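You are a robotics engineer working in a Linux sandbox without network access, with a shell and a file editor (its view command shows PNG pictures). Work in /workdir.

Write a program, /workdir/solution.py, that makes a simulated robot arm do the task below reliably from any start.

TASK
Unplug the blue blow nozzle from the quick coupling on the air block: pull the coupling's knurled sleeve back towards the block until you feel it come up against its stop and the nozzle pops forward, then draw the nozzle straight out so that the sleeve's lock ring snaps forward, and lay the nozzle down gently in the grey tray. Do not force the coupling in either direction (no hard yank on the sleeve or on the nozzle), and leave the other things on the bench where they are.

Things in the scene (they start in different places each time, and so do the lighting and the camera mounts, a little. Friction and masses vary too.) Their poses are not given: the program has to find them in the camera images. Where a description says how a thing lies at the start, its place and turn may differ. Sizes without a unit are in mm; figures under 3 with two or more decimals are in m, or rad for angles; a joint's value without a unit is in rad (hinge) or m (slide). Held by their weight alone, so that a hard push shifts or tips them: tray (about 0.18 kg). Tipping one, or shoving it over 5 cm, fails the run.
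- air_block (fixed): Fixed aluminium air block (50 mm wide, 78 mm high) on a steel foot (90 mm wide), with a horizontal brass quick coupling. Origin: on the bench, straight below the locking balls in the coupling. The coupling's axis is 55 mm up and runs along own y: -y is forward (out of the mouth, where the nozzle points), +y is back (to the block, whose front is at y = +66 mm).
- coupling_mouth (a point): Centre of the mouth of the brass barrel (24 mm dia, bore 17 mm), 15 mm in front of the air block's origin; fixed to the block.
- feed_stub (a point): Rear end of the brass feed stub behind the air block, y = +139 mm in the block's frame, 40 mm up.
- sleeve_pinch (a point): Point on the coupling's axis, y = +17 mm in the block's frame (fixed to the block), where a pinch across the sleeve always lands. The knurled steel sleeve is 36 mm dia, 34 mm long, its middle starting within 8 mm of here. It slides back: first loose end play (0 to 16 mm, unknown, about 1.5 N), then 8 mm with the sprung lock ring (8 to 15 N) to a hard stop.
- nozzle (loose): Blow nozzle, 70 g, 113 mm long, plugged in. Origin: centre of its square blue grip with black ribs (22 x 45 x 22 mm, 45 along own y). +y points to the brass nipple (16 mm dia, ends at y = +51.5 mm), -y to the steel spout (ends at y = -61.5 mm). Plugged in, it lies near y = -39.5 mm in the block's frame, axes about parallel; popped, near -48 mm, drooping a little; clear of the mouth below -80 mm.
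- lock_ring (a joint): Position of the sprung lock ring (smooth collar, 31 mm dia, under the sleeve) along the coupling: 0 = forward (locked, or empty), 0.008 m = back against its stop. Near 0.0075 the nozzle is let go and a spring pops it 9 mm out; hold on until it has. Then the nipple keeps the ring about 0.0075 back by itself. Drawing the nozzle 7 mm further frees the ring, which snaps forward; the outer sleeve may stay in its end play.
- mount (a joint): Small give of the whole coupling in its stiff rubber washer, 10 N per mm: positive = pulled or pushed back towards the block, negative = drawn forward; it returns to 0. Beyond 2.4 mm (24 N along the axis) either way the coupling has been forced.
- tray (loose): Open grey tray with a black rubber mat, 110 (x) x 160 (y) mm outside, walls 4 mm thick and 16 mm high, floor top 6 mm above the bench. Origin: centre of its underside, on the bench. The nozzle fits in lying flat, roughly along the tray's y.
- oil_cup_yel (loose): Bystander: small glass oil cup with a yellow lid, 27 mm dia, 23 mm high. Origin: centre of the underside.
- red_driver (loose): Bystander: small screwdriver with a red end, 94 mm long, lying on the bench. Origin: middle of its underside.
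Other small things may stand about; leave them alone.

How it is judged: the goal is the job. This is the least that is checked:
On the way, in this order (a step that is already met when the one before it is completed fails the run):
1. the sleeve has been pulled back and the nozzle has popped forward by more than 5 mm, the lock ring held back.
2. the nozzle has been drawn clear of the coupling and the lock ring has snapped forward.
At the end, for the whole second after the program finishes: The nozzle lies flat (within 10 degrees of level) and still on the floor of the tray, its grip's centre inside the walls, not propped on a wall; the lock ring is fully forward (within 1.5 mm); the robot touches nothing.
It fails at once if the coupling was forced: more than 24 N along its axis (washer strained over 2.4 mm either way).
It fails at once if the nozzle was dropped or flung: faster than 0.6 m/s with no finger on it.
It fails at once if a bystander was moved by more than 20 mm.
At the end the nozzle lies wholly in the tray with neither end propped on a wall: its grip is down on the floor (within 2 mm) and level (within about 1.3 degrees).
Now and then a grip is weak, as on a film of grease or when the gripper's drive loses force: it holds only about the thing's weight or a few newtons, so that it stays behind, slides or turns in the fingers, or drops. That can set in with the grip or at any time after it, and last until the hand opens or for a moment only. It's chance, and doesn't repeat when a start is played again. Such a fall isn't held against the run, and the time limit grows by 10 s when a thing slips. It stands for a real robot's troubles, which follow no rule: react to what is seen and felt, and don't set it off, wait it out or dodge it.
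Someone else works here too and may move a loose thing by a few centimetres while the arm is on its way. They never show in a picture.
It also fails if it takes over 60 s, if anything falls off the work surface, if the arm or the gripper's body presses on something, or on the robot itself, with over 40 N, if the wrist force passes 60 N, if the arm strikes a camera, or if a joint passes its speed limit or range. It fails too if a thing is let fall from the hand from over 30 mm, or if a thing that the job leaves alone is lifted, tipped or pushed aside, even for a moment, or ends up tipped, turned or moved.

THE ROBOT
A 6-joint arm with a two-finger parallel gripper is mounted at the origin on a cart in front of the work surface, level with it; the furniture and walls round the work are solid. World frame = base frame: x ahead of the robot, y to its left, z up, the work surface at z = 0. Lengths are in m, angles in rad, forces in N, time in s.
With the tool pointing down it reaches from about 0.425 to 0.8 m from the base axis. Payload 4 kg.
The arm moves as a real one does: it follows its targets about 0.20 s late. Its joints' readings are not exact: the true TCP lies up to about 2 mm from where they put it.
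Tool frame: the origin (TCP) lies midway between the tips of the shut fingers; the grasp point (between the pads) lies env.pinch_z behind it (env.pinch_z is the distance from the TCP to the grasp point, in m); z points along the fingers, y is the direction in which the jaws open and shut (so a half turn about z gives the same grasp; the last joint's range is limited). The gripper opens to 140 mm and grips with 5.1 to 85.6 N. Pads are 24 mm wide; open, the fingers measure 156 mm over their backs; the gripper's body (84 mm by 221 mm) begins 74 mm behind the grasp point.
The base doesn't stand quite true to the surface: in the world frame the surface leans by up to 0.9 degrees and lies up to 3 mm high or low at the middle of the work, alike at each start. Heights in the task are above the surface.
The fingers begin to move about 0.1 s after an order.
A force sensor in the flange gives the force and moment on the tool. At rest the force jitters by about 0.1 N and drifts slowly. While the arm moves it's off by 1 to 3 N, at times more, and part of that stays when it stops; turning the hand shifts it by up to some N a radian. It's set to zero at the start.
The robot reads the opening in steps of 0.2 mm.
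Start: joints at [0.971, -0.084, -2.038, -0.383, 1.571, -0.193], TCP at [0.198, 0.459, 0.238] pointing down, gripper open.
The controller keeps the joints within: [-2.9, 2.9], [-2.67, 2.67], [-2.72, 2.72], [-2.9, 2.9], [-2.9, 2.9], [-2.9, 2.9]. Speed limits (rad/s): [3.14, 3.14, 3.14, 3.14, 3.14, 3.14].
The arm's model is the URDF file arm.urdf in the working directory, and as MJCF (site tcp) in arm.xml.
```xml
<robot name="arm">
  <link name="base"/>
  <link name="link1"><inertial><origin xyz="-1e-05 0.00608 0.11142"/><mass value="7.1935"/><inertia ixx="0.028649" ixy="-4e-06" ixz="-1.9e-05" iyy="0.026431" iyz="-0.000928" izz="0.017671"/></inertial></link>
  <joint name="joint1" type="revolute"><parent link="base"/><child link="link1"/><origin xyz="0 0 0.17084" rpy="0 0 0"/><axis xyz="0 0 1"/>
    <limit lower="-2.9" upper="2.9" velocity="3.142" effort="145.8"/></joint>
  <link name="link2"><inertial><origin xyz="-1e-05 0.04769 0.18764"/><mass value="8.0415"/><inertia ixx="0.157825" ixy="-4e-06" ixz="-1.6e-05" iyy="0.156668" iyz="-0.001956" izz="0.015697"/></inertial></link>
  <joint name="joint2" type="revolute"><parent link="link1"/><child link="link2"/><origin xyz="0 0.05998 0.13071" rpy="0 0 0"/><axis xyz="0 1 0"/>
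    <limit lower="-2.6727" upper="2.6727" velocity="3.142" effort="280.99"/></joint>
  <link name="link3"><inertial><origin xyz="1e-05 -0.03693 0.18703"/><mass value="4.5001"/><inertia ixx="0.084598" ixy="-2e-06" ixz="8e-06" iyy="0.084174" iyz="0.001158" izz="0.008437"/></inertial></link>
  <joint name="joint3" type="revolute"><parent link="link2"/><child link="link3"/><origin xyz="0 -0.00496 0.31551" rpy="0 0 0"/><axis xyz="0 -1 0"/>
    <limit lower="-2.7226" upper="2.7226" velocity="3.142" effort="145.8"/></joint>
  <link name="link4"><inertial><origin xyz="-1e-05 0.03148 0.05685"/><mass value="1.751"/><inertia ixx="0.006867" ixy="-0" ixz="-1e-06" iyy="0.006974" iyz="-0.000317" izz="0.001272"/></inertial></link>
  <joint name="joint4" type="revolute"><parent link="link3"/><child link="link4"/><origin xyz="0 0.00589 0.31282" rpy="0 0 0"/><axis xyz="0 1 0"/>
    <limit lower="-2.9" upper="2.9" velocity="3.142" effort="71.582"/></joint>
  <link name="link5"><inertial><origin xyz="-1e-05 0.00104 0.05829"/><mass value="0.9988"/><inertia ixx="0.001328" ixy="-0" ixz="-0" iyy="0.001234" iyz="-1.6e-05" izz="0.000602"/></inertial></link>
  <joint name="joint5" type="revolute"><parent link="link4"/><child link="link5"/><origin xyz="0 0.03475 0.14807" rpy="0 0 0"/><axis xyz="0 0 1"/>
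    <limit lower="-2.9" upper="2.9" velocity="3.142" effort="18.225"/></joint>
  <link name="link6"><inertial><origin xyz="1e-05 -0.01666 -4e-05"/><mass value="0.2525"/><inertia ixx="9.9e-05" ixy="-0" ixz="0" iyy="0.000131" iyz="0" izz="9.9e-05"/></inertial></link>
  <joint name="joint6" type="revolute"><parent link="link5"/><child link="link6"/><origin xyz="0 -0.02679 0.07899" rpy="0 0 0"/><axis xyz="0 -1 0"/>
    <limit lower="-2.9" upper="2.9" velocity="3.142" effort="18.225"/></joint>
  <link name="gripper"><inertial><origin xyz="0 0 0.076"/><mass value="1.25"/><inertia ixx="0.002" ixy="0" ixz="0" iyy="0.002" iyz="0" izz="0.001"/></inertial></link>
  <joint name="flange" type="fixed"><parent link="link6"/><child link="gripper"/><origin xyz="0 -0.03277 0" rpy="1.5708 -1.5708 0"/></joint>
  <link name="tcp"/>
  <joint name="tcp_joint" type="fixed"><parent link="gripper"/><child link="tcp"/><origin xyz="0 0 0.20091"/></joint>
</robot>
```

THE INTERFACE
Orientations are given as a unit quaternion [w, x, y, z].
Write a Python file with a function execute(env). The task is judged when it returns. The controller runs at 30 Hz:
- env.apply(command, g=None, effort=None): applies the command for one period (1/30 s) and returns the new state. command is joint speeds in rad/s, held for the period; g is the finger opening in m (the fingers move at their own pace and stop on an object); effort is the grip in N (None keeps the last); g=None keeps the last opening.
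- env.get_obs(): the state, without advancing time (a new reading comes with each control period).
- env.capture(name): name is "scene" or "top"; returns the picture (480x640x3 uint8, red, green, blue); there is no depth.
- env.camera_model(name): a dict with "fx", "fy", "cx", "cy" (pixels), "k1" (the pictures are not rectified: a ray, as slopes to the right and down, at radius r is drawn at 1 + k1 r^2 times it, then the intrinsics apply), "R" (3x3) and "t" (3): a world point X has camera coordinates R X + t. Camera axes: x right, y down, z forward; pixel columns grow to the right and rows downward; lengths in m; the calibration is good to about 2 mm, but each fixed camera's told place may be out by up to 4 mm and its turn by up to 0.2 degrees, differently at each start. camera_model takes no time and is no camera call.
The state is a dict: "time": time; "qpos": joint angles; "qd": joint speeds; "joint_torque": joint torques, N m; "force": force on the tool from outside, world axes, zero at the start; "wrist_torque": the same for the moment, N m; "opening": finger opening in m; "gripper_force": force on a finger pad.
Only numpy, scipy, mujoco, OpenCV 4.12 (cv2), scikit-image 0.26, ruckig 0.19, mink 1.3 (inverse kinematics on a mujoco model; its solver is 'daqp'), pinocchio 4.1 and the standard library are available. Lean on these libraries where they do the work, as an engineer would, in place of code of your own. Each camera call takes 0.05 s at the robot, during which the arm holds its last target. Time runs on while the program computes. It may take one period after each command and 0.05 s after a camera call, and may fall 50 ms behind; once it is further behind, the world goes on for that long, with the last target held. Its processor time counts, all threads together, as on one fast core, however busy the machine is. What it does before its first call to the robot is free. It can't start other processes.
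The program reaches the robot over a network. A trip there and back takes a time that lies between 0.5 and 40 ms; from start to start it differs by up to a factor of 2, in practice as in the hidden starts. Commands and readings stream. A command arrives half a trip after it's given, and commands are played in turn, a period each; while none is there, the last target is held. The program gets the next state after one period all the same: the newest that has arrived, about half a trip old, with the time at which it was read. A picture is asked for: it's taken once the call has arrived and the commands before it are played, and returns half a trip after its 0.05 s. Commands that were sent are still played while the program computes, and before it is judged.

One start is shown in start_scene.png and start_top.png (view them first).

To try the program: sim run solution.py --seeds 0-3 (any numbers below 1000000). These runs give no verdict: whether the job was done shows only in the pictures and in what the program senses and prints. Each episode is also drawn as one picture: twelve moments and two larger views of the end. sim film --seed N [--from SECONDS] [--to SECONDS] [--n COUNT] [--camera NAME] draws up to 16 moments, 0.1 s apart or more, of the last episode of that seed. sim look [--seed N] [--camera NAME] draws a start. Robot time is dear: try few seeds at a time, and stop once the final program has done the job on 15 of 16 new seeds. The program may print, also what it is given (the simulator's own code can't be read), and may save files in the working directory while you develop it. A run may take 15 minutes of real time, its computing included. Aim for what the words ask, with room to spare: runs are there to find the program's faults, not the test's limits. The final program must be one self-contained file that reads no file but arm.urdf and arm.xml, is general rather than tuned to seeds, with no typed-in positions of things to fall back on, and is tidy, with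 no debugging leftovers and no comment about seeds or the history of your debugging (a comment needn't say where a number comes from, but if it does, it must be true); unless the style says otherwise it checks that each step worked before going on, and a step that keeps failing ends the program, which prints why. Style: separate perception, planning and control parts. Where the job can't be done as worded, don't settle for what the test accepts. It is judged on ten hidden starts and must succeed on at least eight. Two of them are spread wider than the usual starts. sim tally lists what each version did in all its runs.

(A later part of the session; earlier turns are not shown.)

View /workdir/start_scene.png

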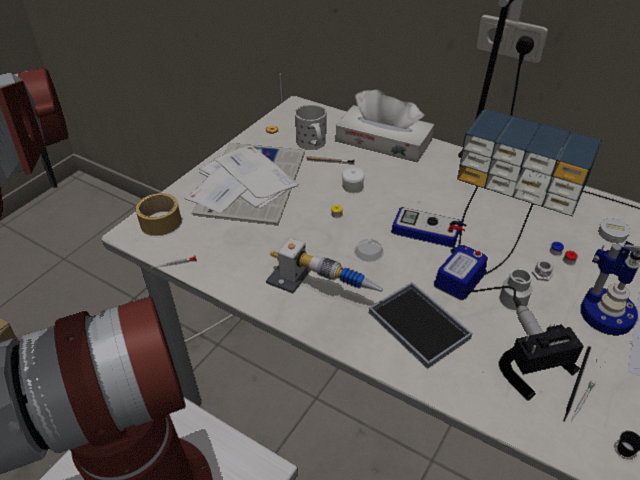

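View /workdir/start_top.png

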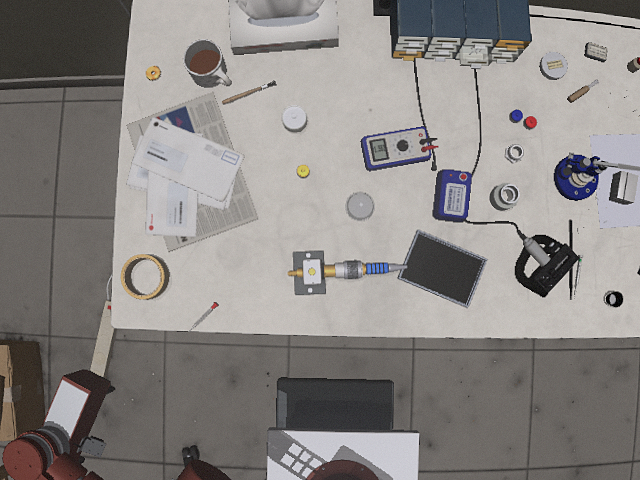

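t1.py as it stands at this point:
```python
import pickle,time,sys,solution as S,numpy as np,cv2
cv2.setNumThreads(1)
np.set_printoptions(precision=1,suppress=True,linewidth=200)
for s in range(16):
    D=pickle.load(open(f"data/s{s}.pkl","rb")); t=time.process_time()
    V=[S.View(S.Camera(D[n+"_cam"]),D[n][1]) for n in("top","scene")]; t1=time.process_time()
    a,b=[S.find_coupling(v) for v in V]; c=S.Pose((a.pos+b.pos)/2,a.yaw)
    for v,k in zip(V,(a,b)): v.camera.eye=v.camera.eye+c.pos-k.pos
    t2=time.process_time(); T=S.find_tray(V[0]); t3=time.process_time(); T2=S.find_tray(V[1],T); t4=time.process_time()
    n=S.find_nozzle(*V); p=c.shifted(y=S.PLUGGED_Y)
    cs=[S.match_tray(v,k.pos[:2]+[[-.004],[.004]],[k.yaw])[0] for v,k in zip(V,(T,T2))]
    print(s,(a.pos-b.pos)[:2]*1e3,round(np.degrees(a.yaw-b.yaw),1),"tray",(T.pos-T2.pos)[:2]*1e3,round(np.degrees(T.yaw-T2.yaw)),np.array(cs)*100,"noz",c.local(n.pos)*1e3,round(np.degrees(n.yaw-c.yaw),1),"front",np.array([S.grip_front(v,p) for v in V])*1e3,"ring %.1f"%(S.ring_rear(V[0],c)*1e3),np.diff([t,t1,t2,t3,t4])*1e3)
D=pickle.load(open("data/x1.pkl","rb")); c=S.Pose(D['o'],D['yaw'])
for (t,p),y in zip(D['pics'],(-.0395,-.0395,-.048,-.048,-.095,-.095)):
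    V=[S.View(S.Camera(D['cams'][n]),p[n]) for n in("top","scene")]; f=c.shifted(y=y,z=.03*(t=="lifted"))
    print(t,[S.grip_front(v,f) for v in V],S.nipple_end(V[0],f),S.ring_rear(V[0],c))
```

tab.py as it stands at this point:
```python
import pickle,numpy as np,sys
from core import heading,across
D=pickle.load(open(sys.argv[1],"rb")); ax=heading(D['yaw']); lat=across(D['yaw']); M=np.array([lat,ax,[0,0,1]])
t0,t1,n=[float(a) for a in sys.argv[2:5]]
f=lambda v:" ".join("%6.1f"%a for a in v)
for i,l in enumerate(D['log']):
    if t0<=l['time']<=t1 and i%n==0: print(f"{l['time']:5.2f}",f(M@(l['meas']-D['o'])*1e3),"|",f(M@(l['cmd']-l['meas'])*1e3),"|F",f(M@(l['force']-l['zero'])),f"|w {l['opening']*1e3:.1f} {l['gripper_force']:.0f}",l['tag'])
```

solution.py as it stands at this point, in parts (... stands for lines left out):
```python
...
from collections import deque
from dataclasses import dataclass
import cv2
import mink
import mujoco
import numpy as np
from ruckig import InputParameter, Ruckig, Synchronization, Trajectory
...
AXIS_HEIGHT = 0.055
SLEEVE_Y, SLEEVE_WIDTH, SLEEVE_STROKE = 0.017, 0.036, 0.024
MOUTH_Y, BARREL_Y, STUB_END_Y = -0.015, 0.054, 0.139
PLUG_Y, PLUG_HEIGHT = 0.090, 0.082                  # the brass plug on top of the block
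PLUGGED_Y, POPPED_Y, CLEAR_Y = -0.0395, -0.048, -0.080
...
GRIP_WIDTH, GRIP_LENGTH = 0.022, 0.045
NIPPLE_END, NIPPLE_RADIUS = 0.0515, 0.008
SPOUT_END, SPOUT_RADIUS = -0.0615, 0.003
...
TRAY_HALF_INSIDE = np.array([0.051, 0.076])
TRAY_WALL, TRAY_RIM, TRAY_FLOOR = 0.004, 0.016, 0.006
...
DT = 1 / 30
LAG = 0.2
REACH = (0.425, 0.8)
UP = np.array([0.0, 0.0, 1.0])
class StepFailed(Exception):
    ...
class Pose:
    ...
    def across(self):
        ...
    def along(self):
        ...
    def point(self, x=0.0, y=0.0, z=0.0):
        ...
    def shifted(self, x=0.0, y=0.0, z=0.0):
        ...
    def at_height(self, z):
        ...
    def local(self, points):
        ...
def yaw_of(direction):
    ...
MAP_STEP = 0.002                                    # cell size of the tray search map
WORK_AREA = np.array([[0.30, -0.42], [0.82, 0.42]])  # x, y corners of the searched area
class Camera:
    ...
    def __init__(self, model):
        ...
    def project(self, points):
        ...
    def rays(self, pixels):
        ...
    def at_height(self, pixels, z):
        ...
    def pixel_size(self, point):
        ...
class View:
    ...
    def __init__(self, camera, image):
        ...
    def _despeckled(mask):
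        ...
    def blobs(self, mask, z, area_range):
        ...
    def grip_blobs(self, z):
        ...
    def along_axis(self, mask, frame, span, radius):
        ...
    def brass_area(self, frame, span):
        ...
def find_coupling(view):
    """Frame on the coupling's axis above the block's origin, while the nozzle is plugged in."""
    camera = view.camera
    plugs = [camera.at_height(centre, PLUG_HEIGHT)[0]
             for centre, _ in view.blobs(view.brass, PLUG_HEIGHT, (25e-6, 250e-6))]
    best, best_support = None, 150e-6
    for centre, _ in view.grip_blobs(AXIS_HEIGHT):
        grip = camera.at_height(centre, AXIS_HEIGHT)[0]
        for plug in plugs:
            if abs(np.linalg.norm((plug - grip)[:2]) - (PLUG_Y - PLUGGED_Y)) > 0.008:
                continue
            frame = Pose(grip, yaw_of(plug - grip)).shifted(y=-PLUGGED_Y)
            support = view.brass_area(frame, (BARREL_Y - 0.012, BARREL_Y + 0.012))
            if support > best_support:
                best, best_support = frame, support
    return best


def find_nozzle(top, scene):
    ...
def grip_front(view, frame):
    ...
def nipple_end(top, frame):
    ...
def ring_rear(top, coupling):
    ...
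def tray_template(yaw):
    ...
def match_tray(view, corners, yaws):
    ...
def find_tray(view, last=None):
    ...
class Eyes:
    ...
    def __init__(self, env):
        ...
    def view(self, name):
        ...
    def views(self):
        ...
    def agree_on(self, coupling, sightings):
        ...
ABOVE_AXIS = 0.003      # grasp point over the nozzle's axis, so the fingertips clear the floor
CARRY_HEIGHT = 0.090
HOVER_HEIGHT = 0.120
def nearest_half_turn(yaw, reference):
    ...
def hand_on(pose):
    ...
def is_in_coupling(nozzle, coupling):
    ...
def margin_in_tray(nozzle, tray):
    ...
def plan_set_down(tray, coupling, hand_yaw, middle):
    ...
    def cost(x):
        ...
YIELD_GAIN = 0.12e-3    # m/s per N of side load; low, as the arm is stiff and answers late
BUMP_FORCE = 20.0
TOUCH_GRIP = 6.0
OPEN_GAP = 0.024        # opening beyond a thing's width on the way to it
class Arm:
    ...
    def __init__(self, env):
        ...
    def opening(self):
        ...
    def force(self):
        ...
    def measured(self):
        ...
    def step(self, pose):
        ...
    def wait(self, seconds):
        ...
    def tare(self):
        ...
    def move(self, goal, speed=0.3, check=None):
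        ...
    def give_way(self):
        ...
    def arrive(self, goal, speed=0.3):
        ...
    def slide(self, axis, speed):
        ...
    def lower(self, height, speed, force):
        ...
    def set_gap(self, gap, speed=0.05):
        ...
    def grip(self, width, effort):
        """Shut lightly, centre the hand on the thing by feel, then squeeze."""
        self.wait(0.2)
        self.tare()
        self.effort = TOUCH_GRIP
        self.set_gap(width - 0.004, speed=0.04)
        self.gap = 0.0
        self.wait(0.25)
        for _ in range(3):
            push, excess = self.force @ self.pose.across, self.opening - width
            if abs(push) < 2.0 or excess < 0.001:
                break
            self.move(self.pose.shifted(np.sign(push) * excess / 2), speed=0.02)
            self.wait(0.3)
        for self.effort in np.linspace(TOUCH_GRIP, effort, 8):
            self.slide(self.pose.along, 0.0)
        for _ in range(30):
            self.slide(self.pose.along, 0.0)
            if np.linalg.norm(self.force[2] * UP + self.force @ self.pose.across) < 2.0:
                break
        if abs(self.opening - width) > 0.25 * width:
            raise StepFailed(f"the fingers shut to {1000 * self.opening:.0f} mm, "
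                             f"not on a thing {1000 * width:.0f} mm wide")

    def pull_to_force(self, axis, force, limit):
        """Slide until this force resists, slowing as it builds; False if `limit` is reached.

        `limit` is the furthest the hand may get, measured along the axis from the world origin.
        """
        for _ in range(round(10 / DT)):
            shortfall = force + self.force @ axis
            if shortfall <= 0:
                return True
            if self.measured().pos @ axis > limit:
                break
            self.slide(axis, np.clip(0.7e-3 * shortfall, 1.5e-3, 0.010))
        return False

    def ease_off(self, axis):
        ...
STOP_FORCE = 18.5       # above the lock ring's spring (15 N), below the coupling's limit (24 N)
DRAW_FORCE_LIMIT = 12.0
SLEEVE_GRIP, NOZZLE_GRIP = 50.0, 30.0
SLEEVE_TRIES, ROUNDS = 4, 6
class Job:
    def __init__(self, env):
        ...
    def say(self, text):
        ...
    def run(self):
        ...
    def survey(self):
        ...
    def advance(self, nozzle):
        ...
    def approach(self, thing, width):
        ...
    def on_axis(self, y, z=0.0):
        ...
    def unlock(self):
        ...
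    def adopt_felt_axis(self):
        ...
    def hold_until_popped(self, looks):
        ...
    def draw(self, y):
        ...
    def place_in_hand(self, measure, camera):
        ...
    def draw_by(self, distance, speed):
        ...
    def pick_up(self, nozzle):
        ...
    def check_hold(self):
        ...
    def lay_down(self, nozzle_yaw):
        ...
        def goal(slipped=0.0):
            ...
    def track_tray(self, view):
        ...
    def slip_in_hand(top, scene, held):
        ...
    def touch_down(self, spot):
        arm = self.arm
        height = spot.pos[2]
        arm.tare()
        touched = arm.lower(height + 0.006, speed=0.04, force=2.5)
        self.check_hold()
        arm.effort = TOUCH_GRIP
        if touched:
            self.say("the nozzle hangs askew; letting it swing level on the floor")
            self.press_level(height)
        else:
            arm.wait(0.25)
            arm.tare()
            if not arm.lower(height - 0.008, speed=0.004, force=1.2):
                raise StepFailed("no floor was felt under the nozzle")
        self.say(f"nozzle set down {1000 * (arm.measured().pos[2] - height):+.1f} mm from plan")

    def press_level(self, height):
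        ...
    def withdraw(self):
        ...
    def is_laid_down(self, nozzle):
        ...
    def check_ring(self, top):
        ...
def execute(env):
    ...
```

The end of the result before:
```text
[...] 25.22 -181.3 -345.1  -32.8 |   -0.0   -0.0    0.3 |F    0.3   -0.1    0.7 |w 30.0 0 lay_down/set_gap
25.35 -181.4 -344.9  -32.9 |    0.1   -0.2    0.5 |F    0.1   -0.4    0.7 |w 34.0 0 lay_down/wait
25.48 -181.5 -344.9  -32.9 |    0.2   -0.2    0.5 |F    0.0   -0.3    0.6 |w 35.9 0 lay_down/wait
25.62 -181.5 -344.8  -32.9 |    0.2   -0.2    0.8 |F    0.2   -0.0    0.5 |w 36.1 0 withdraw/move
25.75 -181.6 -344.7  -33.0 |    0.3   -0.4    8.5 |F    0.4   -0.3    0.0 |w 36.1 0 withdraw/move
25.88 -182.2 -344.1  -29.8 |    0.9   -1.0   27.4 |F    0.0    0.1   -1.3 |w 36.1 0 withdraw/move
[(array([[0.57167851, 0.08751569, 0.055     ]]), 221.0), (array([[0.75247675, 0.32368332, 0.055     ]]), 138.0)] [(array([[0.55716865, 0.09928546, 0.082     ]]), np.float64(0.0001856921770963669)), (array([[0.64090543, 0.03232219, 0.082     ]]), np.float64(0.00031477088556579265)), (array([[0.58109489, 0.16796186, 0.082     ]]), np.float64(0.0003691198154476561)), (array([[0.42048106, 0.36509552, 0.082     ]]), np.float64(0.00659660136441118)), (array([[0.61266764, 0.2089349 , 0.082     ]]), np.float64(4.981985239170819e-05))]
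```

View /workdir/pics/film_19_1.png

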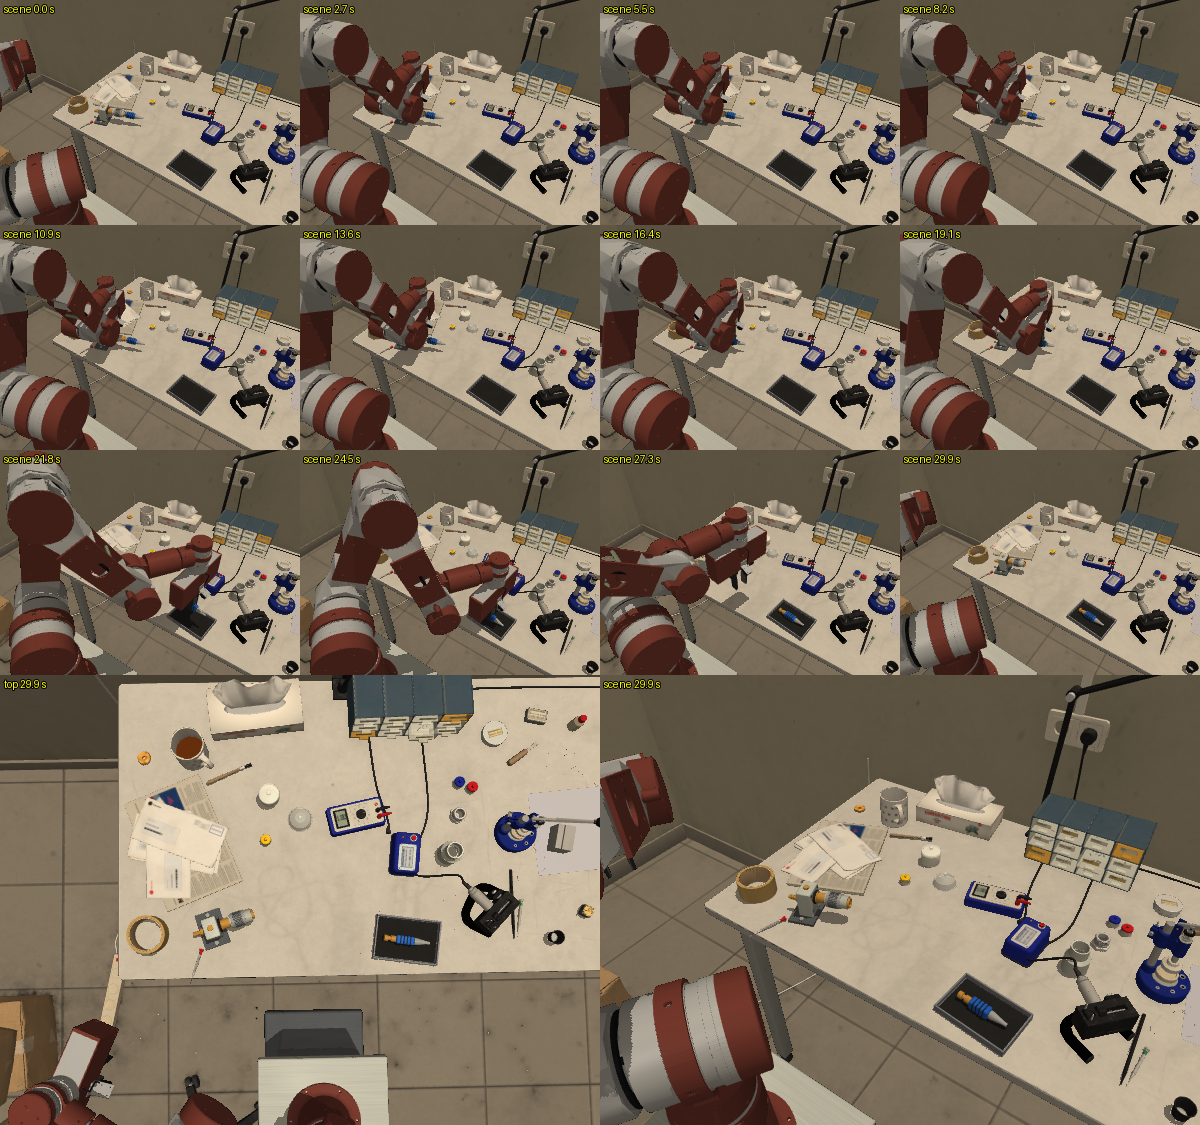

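```bash
cd /workdir; python - <<'E'
import pickle,solution as S,numpy as np,cv2
for s in range(16):
  D=pickle.load(open(f"data/s{s}.pkl","rb"));o=[]
  c=S.find_coupling(S.View(S.Camera(D["top_cam"]),D["top"][0]))
  for n in("top","scene"):
    for k in range(3):
      v=S.View(S.Camera(D[n+"_cam"]),D[n][k]); f=S.find_coupling(v)
      o.append(None if f is None else round(1e6*v.brass_area(f,(.042,.066))))
  print(s,o)
v=S.View(S.Camera(D["scene_cam"]),D["scene"][1])
print(v.blobs(v.brass,.082,(0,1e-3)),[v.camera.at_height(c,.055) for c,h in v.grip_blobs(.055)])
E
```

```text
0 [493, 493, 493, 179, 176, 179]
1 [435, 431, 435, 329, 329, 321]
2 [466, 474, 470, 172, 177, 159]
3 [470, 470, 470, 283, 283, 287]
4 [457, 457, 453, 156, 156, 160]
5 [435, 439, 431, 208, 208, 208]
6 [433, 433, 433, 240, 240, 244]
7 [443, 447, 443, 170, 166, 166]
8 [429, 429, 433, 284, 288, 275]
9 [478, 478, 478, 346, 350, 346]
10 [483, 483, 483, 204, 201, 201]
11 [474, 470, 478, 198, 191, 198]
12 [461, 461, 465, 201, 201, 201]
13 [440, 440, 444, 221, 225, 229]
14 [482, 482, 482, 345, 341, 345]
15 [407, 403, 403, 157, None, 153]
[(array([298.23577236, 230.92276423]), array([[302, 227],
       [303, 228],
       [297, 236],
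       [296, 236],
       [295, 235],
       [295, 231],
       [296, 229],
       [299, 227]], dtype=int32)), (array([348.0383693, 220.0383693]), array([[349, 216],
       [352, 217],
       [353, 218],
       [353, 222],
       [351, 224],
       [346, 224],
       [344, 223],
       [343, 221],
       [343, 218],
       [344, 217],
       [346, 216]], dtype=int32)), (array([277.3190184 , 213.36196319]), array([[280, 208],
       [283, 211],
       [283, 213],
       [277, 219],
       [276, 219],
       [273, 218],
       [272, 216],
       [272, 215],
       [273, 212],
       [277, 208]], dtype=int32)), (array([270.33333333, 199.34848485]), array([[272, 198],
       [273, 199],
       [271, 201],
       [270, 201],
       [268, 200],
       [268, 199],
       [269, 198]], dtype=int32)), (array([269.5, 140. ]), array([[273, 137],
       [275, 139],
       [275, 141],
       [274, 142],
       [272, 143],
       [266, 143],
       [264, 141],
       [264, 139],
       [265, 138],
       [267, 137]], dtype=int32))] [array([[0.57167851, 0.08751569, 0.055     ]]), array([[0.75247675, 0.32368332, 0.055     ]])]
```

```bash
cd /workdir; python - <<'E'
s=open("solution.py").read()
s=s.replace("None, 150e-6","None, 100e-6").replace("view.brass_area(frame, (BARREL_Y - 0.012, BARREL_Y + 0.012))","view.brass_area(frame, (BARREL_Y - 0.014, BARREL_Y + 0.022))")
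s=s.replace("""        for _ in range(30):
            self.slide(self.pose.along, 0.0)
            if np.linalg.norm(self.force[2] * UP + self.force @ self.pose.across) < 2.0:
                break
""","""        for _ in range(12):
            if np.hypot(self.force[2], self.force @ self.pose.across) < 3.0:
                break
            self.slide(self.pose.along, 0.0)
""")
s=s.replace("np.clip(0.7e-3 * shortfall, 1.5e-3, 0.010)","np.clip(0.9e-3 * shortfall, 0.002, 0.010)")
s=s.replace("""        touched = arm.lower(height + 0.006, speed=0.04, force=2.5)
        self.check_hold()
        arm.effort = TOUCH_GRIP
        if touched:
            self.say("the nozzle hangs askew; letting it swing level on the floor")
            self.press_level(height)
        else:
            arm.wait(0.25)
            arm.tare()
            if not arm.lower(height - 0.008, speed=0.004, force=1.2):
                raise StepFailed("no floor was felt under the nozzle")
""","""        early = arm.lower(height + 0.025, speed=0.04, force=2.5)
        arm.effort = TOUCH_GRIP
        early = early or arm.lower(height + 0.008, speed=0.02, force=2.0)
        self.check_hold()
        if not early:
            arm.wait(0.2)
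            arm.tare()
            if not arm.lower(height - 0.010, speed=0.004, force=1.2):
                raise StepFailed("no floor was felt under the nozzle")
        if arm.measured().pos[2] > height + 0.005:
            self.say("one end touches first; letting the nozzle swing level")
            self.press_level(height)
""")
open("solution.py","w").write(s)
E
python t1.py | tail -8; sim run harness.py --seeds 3-6
```

```text
14 [-1.1  0.4] 0.7 tray [-2. -0.] 1 [37.  20.3] noz [ -0.  -39.5  -0.5] 0.5 front [0.1 1.4] ring 45.8 [ 39.4  20.1 297.2  87.1]
15 [-1.6  3.5] 0.4 tray [2. 2.] 1 [29.3 34.7] noz [  0.  -39.5  -0.2] -1.4 front [0.6 1.2] ring 48.0 [ 39.   13.2 322.5 108.1]
gripped [np.float64(-0.0004074779286545732), np.float64(0.0038159760689082875)] None None
pulled [np.float64(-0.006243623787790101), np.float64(-0.0038259995245289863)] -0.013088265491781804 None
at nozzle [None, np.float64(0.003977041266007127)] None 0.051488035498679564
nozzle gripped [None, np.float64(0.003334304587502279)] None 0.051488035498679564
drawn [None, np.float64(0.0036548441622339667)] -0.0004265619078510849 0.046139036226997346
lifted [None, np.float64(0.002065744249886474)] -0.0004047090817242416 0.046410988348241325
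seed 3: ran (28.02 s)
  peaks (forces smoothed over 0.04 s; joint_speed as a share of its limit): {'wrist_N': 20.3, 'joint_speed': 0.57}; upsets: ['tray was moved 25 mm at 1.2 s']
  printed:
     11.2 s  sleeve held back with 18.8 N, nozzle popped
     17.5 s  nozzle drawn clear
     19.1 s  the tray has moved 22 mm
     23.2 s  nozzle set down +4.9 mm from plan
     26.6 s  the nozzle lies in the tray, 19 mm from the nearest wall
     26.6 s  done
    coupling [0.518 0.063 0.055] 3 tray [ 0.462 -0.032  0.   ]
    axial pull 19.1 side 21.3 draw 4.5 side 3.3 down 3.4
    data/r_17936000_1610.pkl
seed 4: ran (33.18 s, 0.09 s of it while the program computed)
  peaks (forces smoothed over 0.04 s; joint_speed as a share of its limit): {'wrist_N': 19.41, 'joint_speed': 0.58}
  printed:
     11.1 s  sleeve held back with 18.9 N, nozzle popped
     15.8 s  the nozzle stayed behind; gripping it afresh
     21.6 s  nozzle drawn clear
     28.1 s  nozzle set down +3.3 mm from plan
     31.8 s  the nozzle lies in the tray, 16 mm from the nearest wall
     31.8 s  done
    coupling [0.535 0.126 0.055] -17 tray [ 0.422 -0.174  0.   ]
    axial pull 18.9 side 20.1 draw 5.6 side 7.5 down 3.0
    data/r_17998572_1611.pkl
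seed 5: ran (30.09 s)
  peaks (forces smoothed over 0.04 s; joint_speed as a share of its limit): {'wrist_N': 19.52, 'joint_speed': 0.57}
  printed:
     12.0 s  sleeve held back with 18.7 N, nozzle popped
     17.9 s  nozzle drawn clear
     24.9 s  nozzle set down +2.4 mm from plan
     28.7 s  the nozzle lies in the tray, 18 mm from the nearest wall
     28.7 s  done
    coupling [0.526 0.159 0.055] -9 tray [ 0.436 -0.214  0.   ]
    axial pull 19.9 side 11.0 draw 4.9 side 6.2 down 4.4
    data/r_17945112_1612.pkl
seed 6: ran (27.51 s, 0.08 s of it while the program computed)
  peaks (forces smoothed over 0.04 s; joint_speed as a share of its limit): {'wrist_N': 19.31, 'joint_speed': 0.51}
  printed:
     11.1 s  sleeve held back with 18.8 N, nozzle popped
     16.9 s  nozzle drawn clear
     22.6 s  nozzle set down +4.8 mm from plan
     26.1 s  the nozzle lies in the tray, 18 mm from the nearest wall
     26.1 s  done
    coupling [0.515 0.013 0.055] -5 tray [ 0.45  -0.096  0.   ]
    axial pull 19.3 side 7.5 draw 3.5 side 2.8 down 3.9
    data/r_17936343_1614.pkl
seed 3 drawn, picture: /workdir/pics/film_23_3.png
seed 4 drawn, picture: /workdir/pics/film_23_4.png
seed 5 drawn, picture: /workdir/pics/film_23_5.png
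seed 6 drawn, picture: /workdir/pics/film_23_6.png
4 run
```

```bash
cd /workdir; cat > pics.py <<'E'
import pickle,sys,numpy as np,cv2,solution as S
D=pickle.load(open(sys.argv[1],"rb")); t0,t1=map(float,sys.argv[2:4]); c=S.Pose(D['o'],D['yaw']); T=[]
for t,n,im,p,st in D['pics']:
    if not t0<=t<=t1: continue
    cam=S.Camera(D['cams'][n]); cam.eye=D['eyes'][n]; v=S.View(cam,im)
    f=c.shifted(y=S.PLUGGED_Y) if 'unlock' in st or 'survey' in st else S.Pose(p-[0,0,.003],c.yaw)
    g,e=S.grip_front(v,f),S.nipple_end(v,f) if n=="top" else None
    print("%.1f"%t,n,st,"hand y %.1f"%(c.local(p)[1]*1e3),"front",g and round(g*1e3,1),"nipple",e and round(e*1e3,1))
    u=cam.project(f.pos).astype(int); u=u.clip([50,40],[590,440]); sl=np.s_[u[1]-40:u[1]+40,u[0]-50:u[0]+50]
    a=cv2.resize(im[sl],None,fx=4,fy=4,interpolation=0); m=cv2.resize((v.blue+2*v.brass)[sl],None,fx=4,fy=4,interpolation=0)
    for k,col in((1,(0,255,255)),(2,(255,0,0))): cv2.drawContours(a,cv2.findContours((m==k).astype(np.uint8),0,1)[0],-1,col,1)
    cv2.putText(a,"%.1f %s"%(t,n),(5,20),0,.6,(255,255,0),2); T.append(a)
while len(T)%4: T.append(T[0]*0)
cv2.imwrite("z.png",np.vstack([np.hstack(T[i:i+4]) for i in range(0,len(T),4)])[...,::-1])
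E
for f in data/r_17936000_1610.pkl data/r_17945112_1612.pkl data/r_17936343_1614.pkl data/r_17772734_1503.pkl data/r_17998572_1611.pkl; do echo $f; python pics.py $f 0 25; done;  python tab.py data/r_17998572_1611.pkl 13 21 4 | cut -c1-135
```

View /workdir/z.png

```text
data/r_17936000_1610.pkl
0.0 top ['survey', 'views', 'view'] hand y 413.0 front 0.8 nipple -22.0
0.0 scene ['survey', 'views', 'view'] hand y 413.0 front 2.0 nipple None
9.2 top ['unlock', 'hold_until_popped', 'views', 'view'] hand y 32.7 front -5.3 nipple None
9.2 scene ['unlock', 'hold_until_popped', 'views', 'view'] hand y 32.7 front -4.6 nipple None
14.5 scene ['draw', 'place_in_hand', 'view'] hand y -48.2 front 1.6 nipple None
16.0 scene ['draw', 'place_in_hand', 'view'] hand y -61.8 front 1.8 nipple None
17.5 top ['draw', 'place_in_hand', 'view'] hand y -91.5 front None nipple 1.0
19.1 top ['lay_down', 'views', 'view'] hand y -107.5 front 42.9 nipple 1.6
19.1 scene ['lay_down', 'views', 'view'] hand y -107.5 front 2.8 nipple None
data/r_17945112_1612.pkl
0.0 top ['survey', 'views', 'view'] hand y 245.7 front 1.0 nipple -21.2
0.0 scene ['survey', 'views', 'view'] hand y 245.7 front 1.5 nipple None
10.2 top ['unlock', 'hold_until_popped', 'views', 'view'] hand y 43.6 front -5.2 nipple -16.3
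10.2 scene ['unlock', 'hold_until_popped', 'views', 'view'] hand y 43.6 front -5.0 nipple None
14.9 scene ['draw', 'place_in_hand', 'view'] hand y -48.3 front 1.0 nipple None
16.4 scene ['draw', 'place_in_hand', 'view'] hand y -61.9 front 1.5 nipple None
17.9 top ['draw', 'place_in_hand', 'view'] hand y -91.6 front None nipple 0.7
20.4 top ['lay_down', 'views', 'view'] hand y -376.4 front 31.7 nipple 2.1
20.4 scene ['lay_down', 'views', 'view'] hand y -376.4 front 2.5 nipple None
data/r_17936343_1614.pkl
0.0 top ['survey', 'views', 'view'] hand y 416.3 front 1.0 nipple -21.7
0.0 scene ['survey', 'views', 'view'] hand y 416.3 front 2.6 nipple None
9.0 top ['unlock', 'hold_until_popped', 'views', 'view'] hand y 33.5 front -5.6 nipple None
9.0 scene ['unlock', 'hold_until_popped', 'views', 'view'] hand y 33.5 front -4.7 nipple None
13.9 scene ['draw', 'place_in_hand', 'view'] hand y -48.0 front 0.8 nipple None
15.4 scene ['draw', 'place_in_hand', 'view'] hand y -61.7 front 3.5 nipple None
16.9 top ['draw', 'place_in_hand', 'view'] hand y -91.5 front 43.1 nipple 2.7
18.6 top ['lay_down', 'views', 'view'] hand y -109.0 front 40.0 nipple 1.4
18.6 scene ['lay_down', 'views', 'view'] hand y -109.0 front 3.7 nipple None
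data/r_17772734_1503.pkl
0.0 top ['survey', 'views', 'view'] hand y 361.6 front 0.5 nipple -21.3
0.0 scene ['survey', 'views', 'view'] hand y 361.6 front 1.3 nipple None
10.9 top ['unlock', 'hold_until_popped', 'views', 'view'] hand y 35.6 front -6.3 nipple -24.4
10.9 scene ['unlock', 'hold_until_popped', 'views', 'view'] hand y 35.6 front -6.0 nipple None
15.8 scene ['draw', 'place_in_hand', 'view'] hand y -48.1 front 1.5 nipple None
17.3 scene ['draw', 'place_in_hand', 'view'] hand y -61.8 front 1.0 nipple None
18.8 top ['draw', 'place_in_hand', 'view'] hand y -91.5 front None nipple -0.4
21.4 top ['lay_down', 'views', 'view'] hand y -343.8 front 29.7 nipple -16.7
21.4 scene ['lay_down', 'views', 'view'] hand y -343.8 front 2.3 nipple None
data/r_17998572_1611.pkl
0.0 top ['survey', 'views', 'view'] hand y 216.9 front 0.7 nipple -21.6
0.0 scene ['survey', 'views', 'view'] hand y 216.9 front 0.6 nipple None
9.4 top ['unlock', 'hold_until_popped', 'views', 'view'] hand y 30.3 front -5.5 nipple None
9.4 scene ['unlock', 'hold_until_popped', 'views', 'view'] hand y 30.3 front -6.3 nipple None
14.3 scene ['draw', 'place_in_hand', 'view'] hand y -48.4 front 1.4 nipple None
15.8 scene ['draw', 'place_in_hand', 'view'] hand y -61.8 front 15.2 nipple None
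18.6 scene ['draw', 'place_in_hand', 'view'] hand y -48.2 front 1.2 nipple None
20.1 scene ['draw', 'place_in_hand', 'view'] hand y -61.9 front 2.1 nipple None
21.6 top ['draw', 'place_in_hand', 'view'] hand y -91.6 front None nipple 0.6
23.8 top ['lay_down', 'views', 'view'] hand y -314.0 front 34.3 nipple 2.0
23.8 scene ['lay_down', 'views', 'view'] hand y -314.0 front -0.4 nipple None
13.12   -0.2  -48.1    2.6 |    0.2    0.1    0.4 |F    0.2   -0.1    0.1 |w 33.5 0 draw/grip/set_gap
13.26   -0.2  -48.1    2.6 |    0.2    0.1    0.4 |F   -0.2    0.1   -0.0 |w 28.3 0 draw/grip/set_gap
13.39   -0.2  -48.2    2.6 |    0.2    0.2    0.4 |F    1.0   -0.2   -0.1 |w 23.1 1 draw/grip/set_gap
13.53    0.2  -48.4    2.8 |   -0.2    0.4    0.2 |F    1.6   -0.5   -0.7 |w 22.2 6 draw/grip/wait
13.66    0.2  -48.4    2.8 |   -0.2    0.4    0.2 |F    1.8   -0.6   -0.5 |w 22.2 6 draw/grip/wait
13.79    0.2  -48.4    2.8 |   -0.2    0.4    0.2 |F    2.4   -0.3   -1.5 |w 22.0 16 draw/grip/slide
13.93    0.3  -48.4    2.8 |   -0.2    0.4    0.1 |F    3.0   -0.0   -1.7 |w 21.8 30 draw/grip/slide
14.06    0.3  -48.4    2.8 |   -0.1    0.4    0.1 |F    2.6   -0.2   -1.9 |w 21.8 30 draw/grip/slide
14.19    0.3  -48.4    2.8 |   -0.1    0.4    0.1 |F    3.1   -0.0   -1.6 |w 21.8 30 draw/grip/slide
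14.32    0.3  -48.4    2.8 |   -0.1    0.4    0.0 |F    3.0   -0.3   -1.9 |w 21.8 30 draw/grip/slide
14.51    0.3  -48.4    2.8 |   -0.0   -1.2    0.0 |F    5.2   -0.4   -1.4 |w 21.8 30 draw/draw_by/slide
14.64    0.5  -48.5    3.0 |   -0.2   -2.7   -0.2 |F    4.2    1.1   -0.1 |w 21.8 21 draw/draw_by/slide
14.78    0.5  -49.4    2.9 |   -0.1   -3.4   -0.0 |F    5.2    1.0    0.2 |w 21.8 21 draw/draw_by/slide
14.91    0.5  -51.0    2.8 |    0.0   -3.4    0.1 |F    4.9    1.3   -0.4 |w 21.8 21 draw/draw_by/slide
15.04    0.5  -52.5    2.7 |    0.1   -3.5    0.1 |F    4.7    1.0    0.1 |w 21.8 21 draw/draw_by/slide
15.18    0.4  -54.2    2.6 |    0.2   -3.4    0.2 |F    4.6    1.5   -0.2 |w 21.8 21 draw/draw_by/slide
15.31    0.4  -56.0    2.6 |    0.3   -3.2    0.3 |F    4.8    1.7   -0.4 |w 21.8 21 draw/draw_by/slide
15.44    0.4  -57.9    2.5 |    0.4   -2.9    0.4 |F    4.0    1.8    0.7 |w 21.8 21 draw/draw_by/slide
15.57    0.4  -59.7    2.4 |    0.4   -2.3    0.5 |F    4.0    1.4    0.2 |w 21.8 21 draw/draw_by/slide
15.71    0.4  -61.2    2.3 |    0.5   -0.8    0.6 |F    3.4    1.0    0.3 |w 21.8 21 draw/draw_by/slide
15.90    0.4  -61.8    2.2 |    0.5   -0.2    0.6 |F    3.0    1.3    0.5 |w 21.8 21 draw/set_gap
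16.03    0.4  -62.0    2.2 |    0.5   -0.0    0.6 |F    0.1   -1.4    0.5 |w 23.1 0 draw/set_gap
16.17   -0.4  -62.6    1.5 |    1.3    0.6    1.4 |F   -0.3   -0.5    0.7 |w 32.2 0 draw/wait
16.30   -0.5  -62.7    1.4 |    1.4    0.7    1.5 |F   -0.5   -1.1   -0.3 |w 39.4 0 draw/move
16.43    0.0  -62.6    1.8 |    0.6    4.8    1.1 |F   -0.6   -0.8    0.0 |w 40.0 0 draw/move
16.57    1.0  -61.0    2.9 |   -0.9   11.3    0.1 |F    0.4   -1.2   -0.1 |w 40.0 0 draw/move
16.70    0.8  -54.7    3.2 |   -0.8    6.7   -0.2 |F    0.7   -0.5   -0.2 |w 40.0 0 draw/move
16.83    0.1  -50.1    2.8 |   -0.1    2.1    0.2 |F   -0.3   -0.9    0.1 |w 40.0 0 draw/wait
16.97   -0.2  -48.7    2.6 |    0.2    0.7    0.4 |F   -0.5   -1.0    0.0 |w 40.0 0 draw/grip/wait
17.10   -0.2  -48.4    2.6 |    0.2    0.4    0.4 |F   -0.5   -1.0   -0.2 |w 40.0 0 draw/grip/wait
17.23   -0.2  -48.3    2.6 |    0.2    0.3    0.4 |F   -0.0   -0.1    0.1 |w 40.0 0 draw/grip/set_gap
17.37   -0.2  -48.2    2.6 |    0.2    0.2    0.4 |F   -0.0    0.1   -0.1 |w 36.1 0 draw/grip/set_gap
17.50   -0.2  -48.2    2.6 |    0.2    0.2    0.4 |F    0.2    0.1   -0.1 |w 30.9 0 draw/grip/set_gap
17.63   -0.2  -48.1    2.6 |    0.2    0.1    0.4 |F    0.3   -0.0    0.0 |w 25.7 0 draw/grip/set_gap
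17.77    0.2  -48.3    2.9 |   -0.2    0.3    0.1 |F    1.8   -0.2   -0.3 |w 22.2 6 draw/grip/wait
17.90    0.2  -48.3    2.8 |   -0.2    0.3    0.2 |F    1.6   -0.0   -0.6 |w 22.2 6 draw/grip/wait
18.03    0.2  -48.3    2.8 |   -0.2    0.3    0.2 |F    1.8   -0.1   -0.5 |w 22.0 9 draw/grip/slide
18.17    0.2  -48.3    2.9 |   -0.2    0.3    0.1 |F    2.8   -0.2   -1.0 |w 22.0 23 draw/grip/slide
18.30    0.3  -48.3    2.8 |   -0.2    0.3    0.1 |F    2.9   -0.8   -1.5 |w 21.8 30 draw/grip/slide
18.43    0.2  -48.3    2.8 |   -0.1    0.3    0.1 |F    3.1   -0.8   -0.9 |w 21.8 30 draw/grip/slide
18.57    0.3  -48.2    2.8 |   -0.1    0.2    0.2 |F    3.4   -1.2   -0.5 |w 21.8 30 draw/grip/slide
18.75    0.3  -48.2    2.8 |   -0.0   -0.6    0.2 |F    3.2   -1.4    0.0 |w 21.8 30 draw/draw_by/slide
18.88    0.3  -48.2    2.8 |    0.0   -2.2    0.2 |F    3.5   -0.9   -0.1 |w 21.8 30 draw/draw_by/slide
19.02    0.2  -48.5    2.6 |    0.1   -3.5    0.3 |F    5.5    2.0   -0.1 |w 21.8 30 draw/draw_by/slide
19.15    0.1  -49.0    2.7 |    0.3   -4.6    0.2 |F    6.7    5.1   -1.5 |w 21.8 30 draw/draw_by/slide
19.28    0.1  -50.0    2.7 |    0.5   -5.2    0.2 |F    6.5    5.2   -2.1 |w 21.8 30 draw/draw_by/slide
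19.42   -0.0  -51.8    2.5 |    0.7   -5.0    0.4 |F    4.9    3.4   -1.4 |w 21.8 30 draw/draw_by/slide
19.55   -0.1  -55.0    1.8 |    0.9   -3.4    1.0 |F    3.1    2.2   -0.0 |w 21.8 30 draw/draw_by/slide
19.68   -0.1  -56.7    2.0 |    0.9   -3.3    0.9 |F    2.7    1.3    0.4 |w 21.8 30 draw/draw_by/slide
19.82   -0.1  -58.8    1.9 |    0.9   -2.8    0.9 |F    1.2    1.1   -0.1 |w 21.8 30 draw/draw_by/slide
19.95   -0.1  -60.6    1.9 |    0.9   -1.4    1.0 |F    0.7    1.2   -0.7 |w 21.8 30 draw/draw_by/slide
20.08   -0.1  -61.7    1.8 |    0.9   -0.3    1.0 |F    0.6    0.7   -1.1 |w 21.8 30 draw/draw_by/slide
20.27    0.1  -62.1    2.0 |    0.7   -2.4    0.8 |F    0.6    1.0   -1.1 |w 21.8 30 draw/draw_by/slide
20.40    0.4  -63.2    2.2 |    0.5   -4.6    0.6 |F    0.7    1.1   -1.0 |w 21.8 30 draw/draw_by/slide
20.53    0.5  -66.0    2.3 |    0.4   -5.2    0.5 |F    0.4    0.2   -0.9 |w 21.8 30 draw/draw_by/slide
20.67    0.6  -69.2    2.4 |    0.3   -5.3    0.4 |F    0.1    0.7   -0.8 |w 21.8 30 draw/draw_by/slide
20.80    0.6  -72.5    2.4 |    0.3   -5.4    0.4 |F    0.3    0.1   -0.5 |w 21.8 30 draw/draw_by/slide
20.93    0.6  -75.8    2.4 |    0.2   -5.4    0.4 |F   -0.2    0.5   -1.1 |w 21.8 30 draw/draw_by/slide
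```

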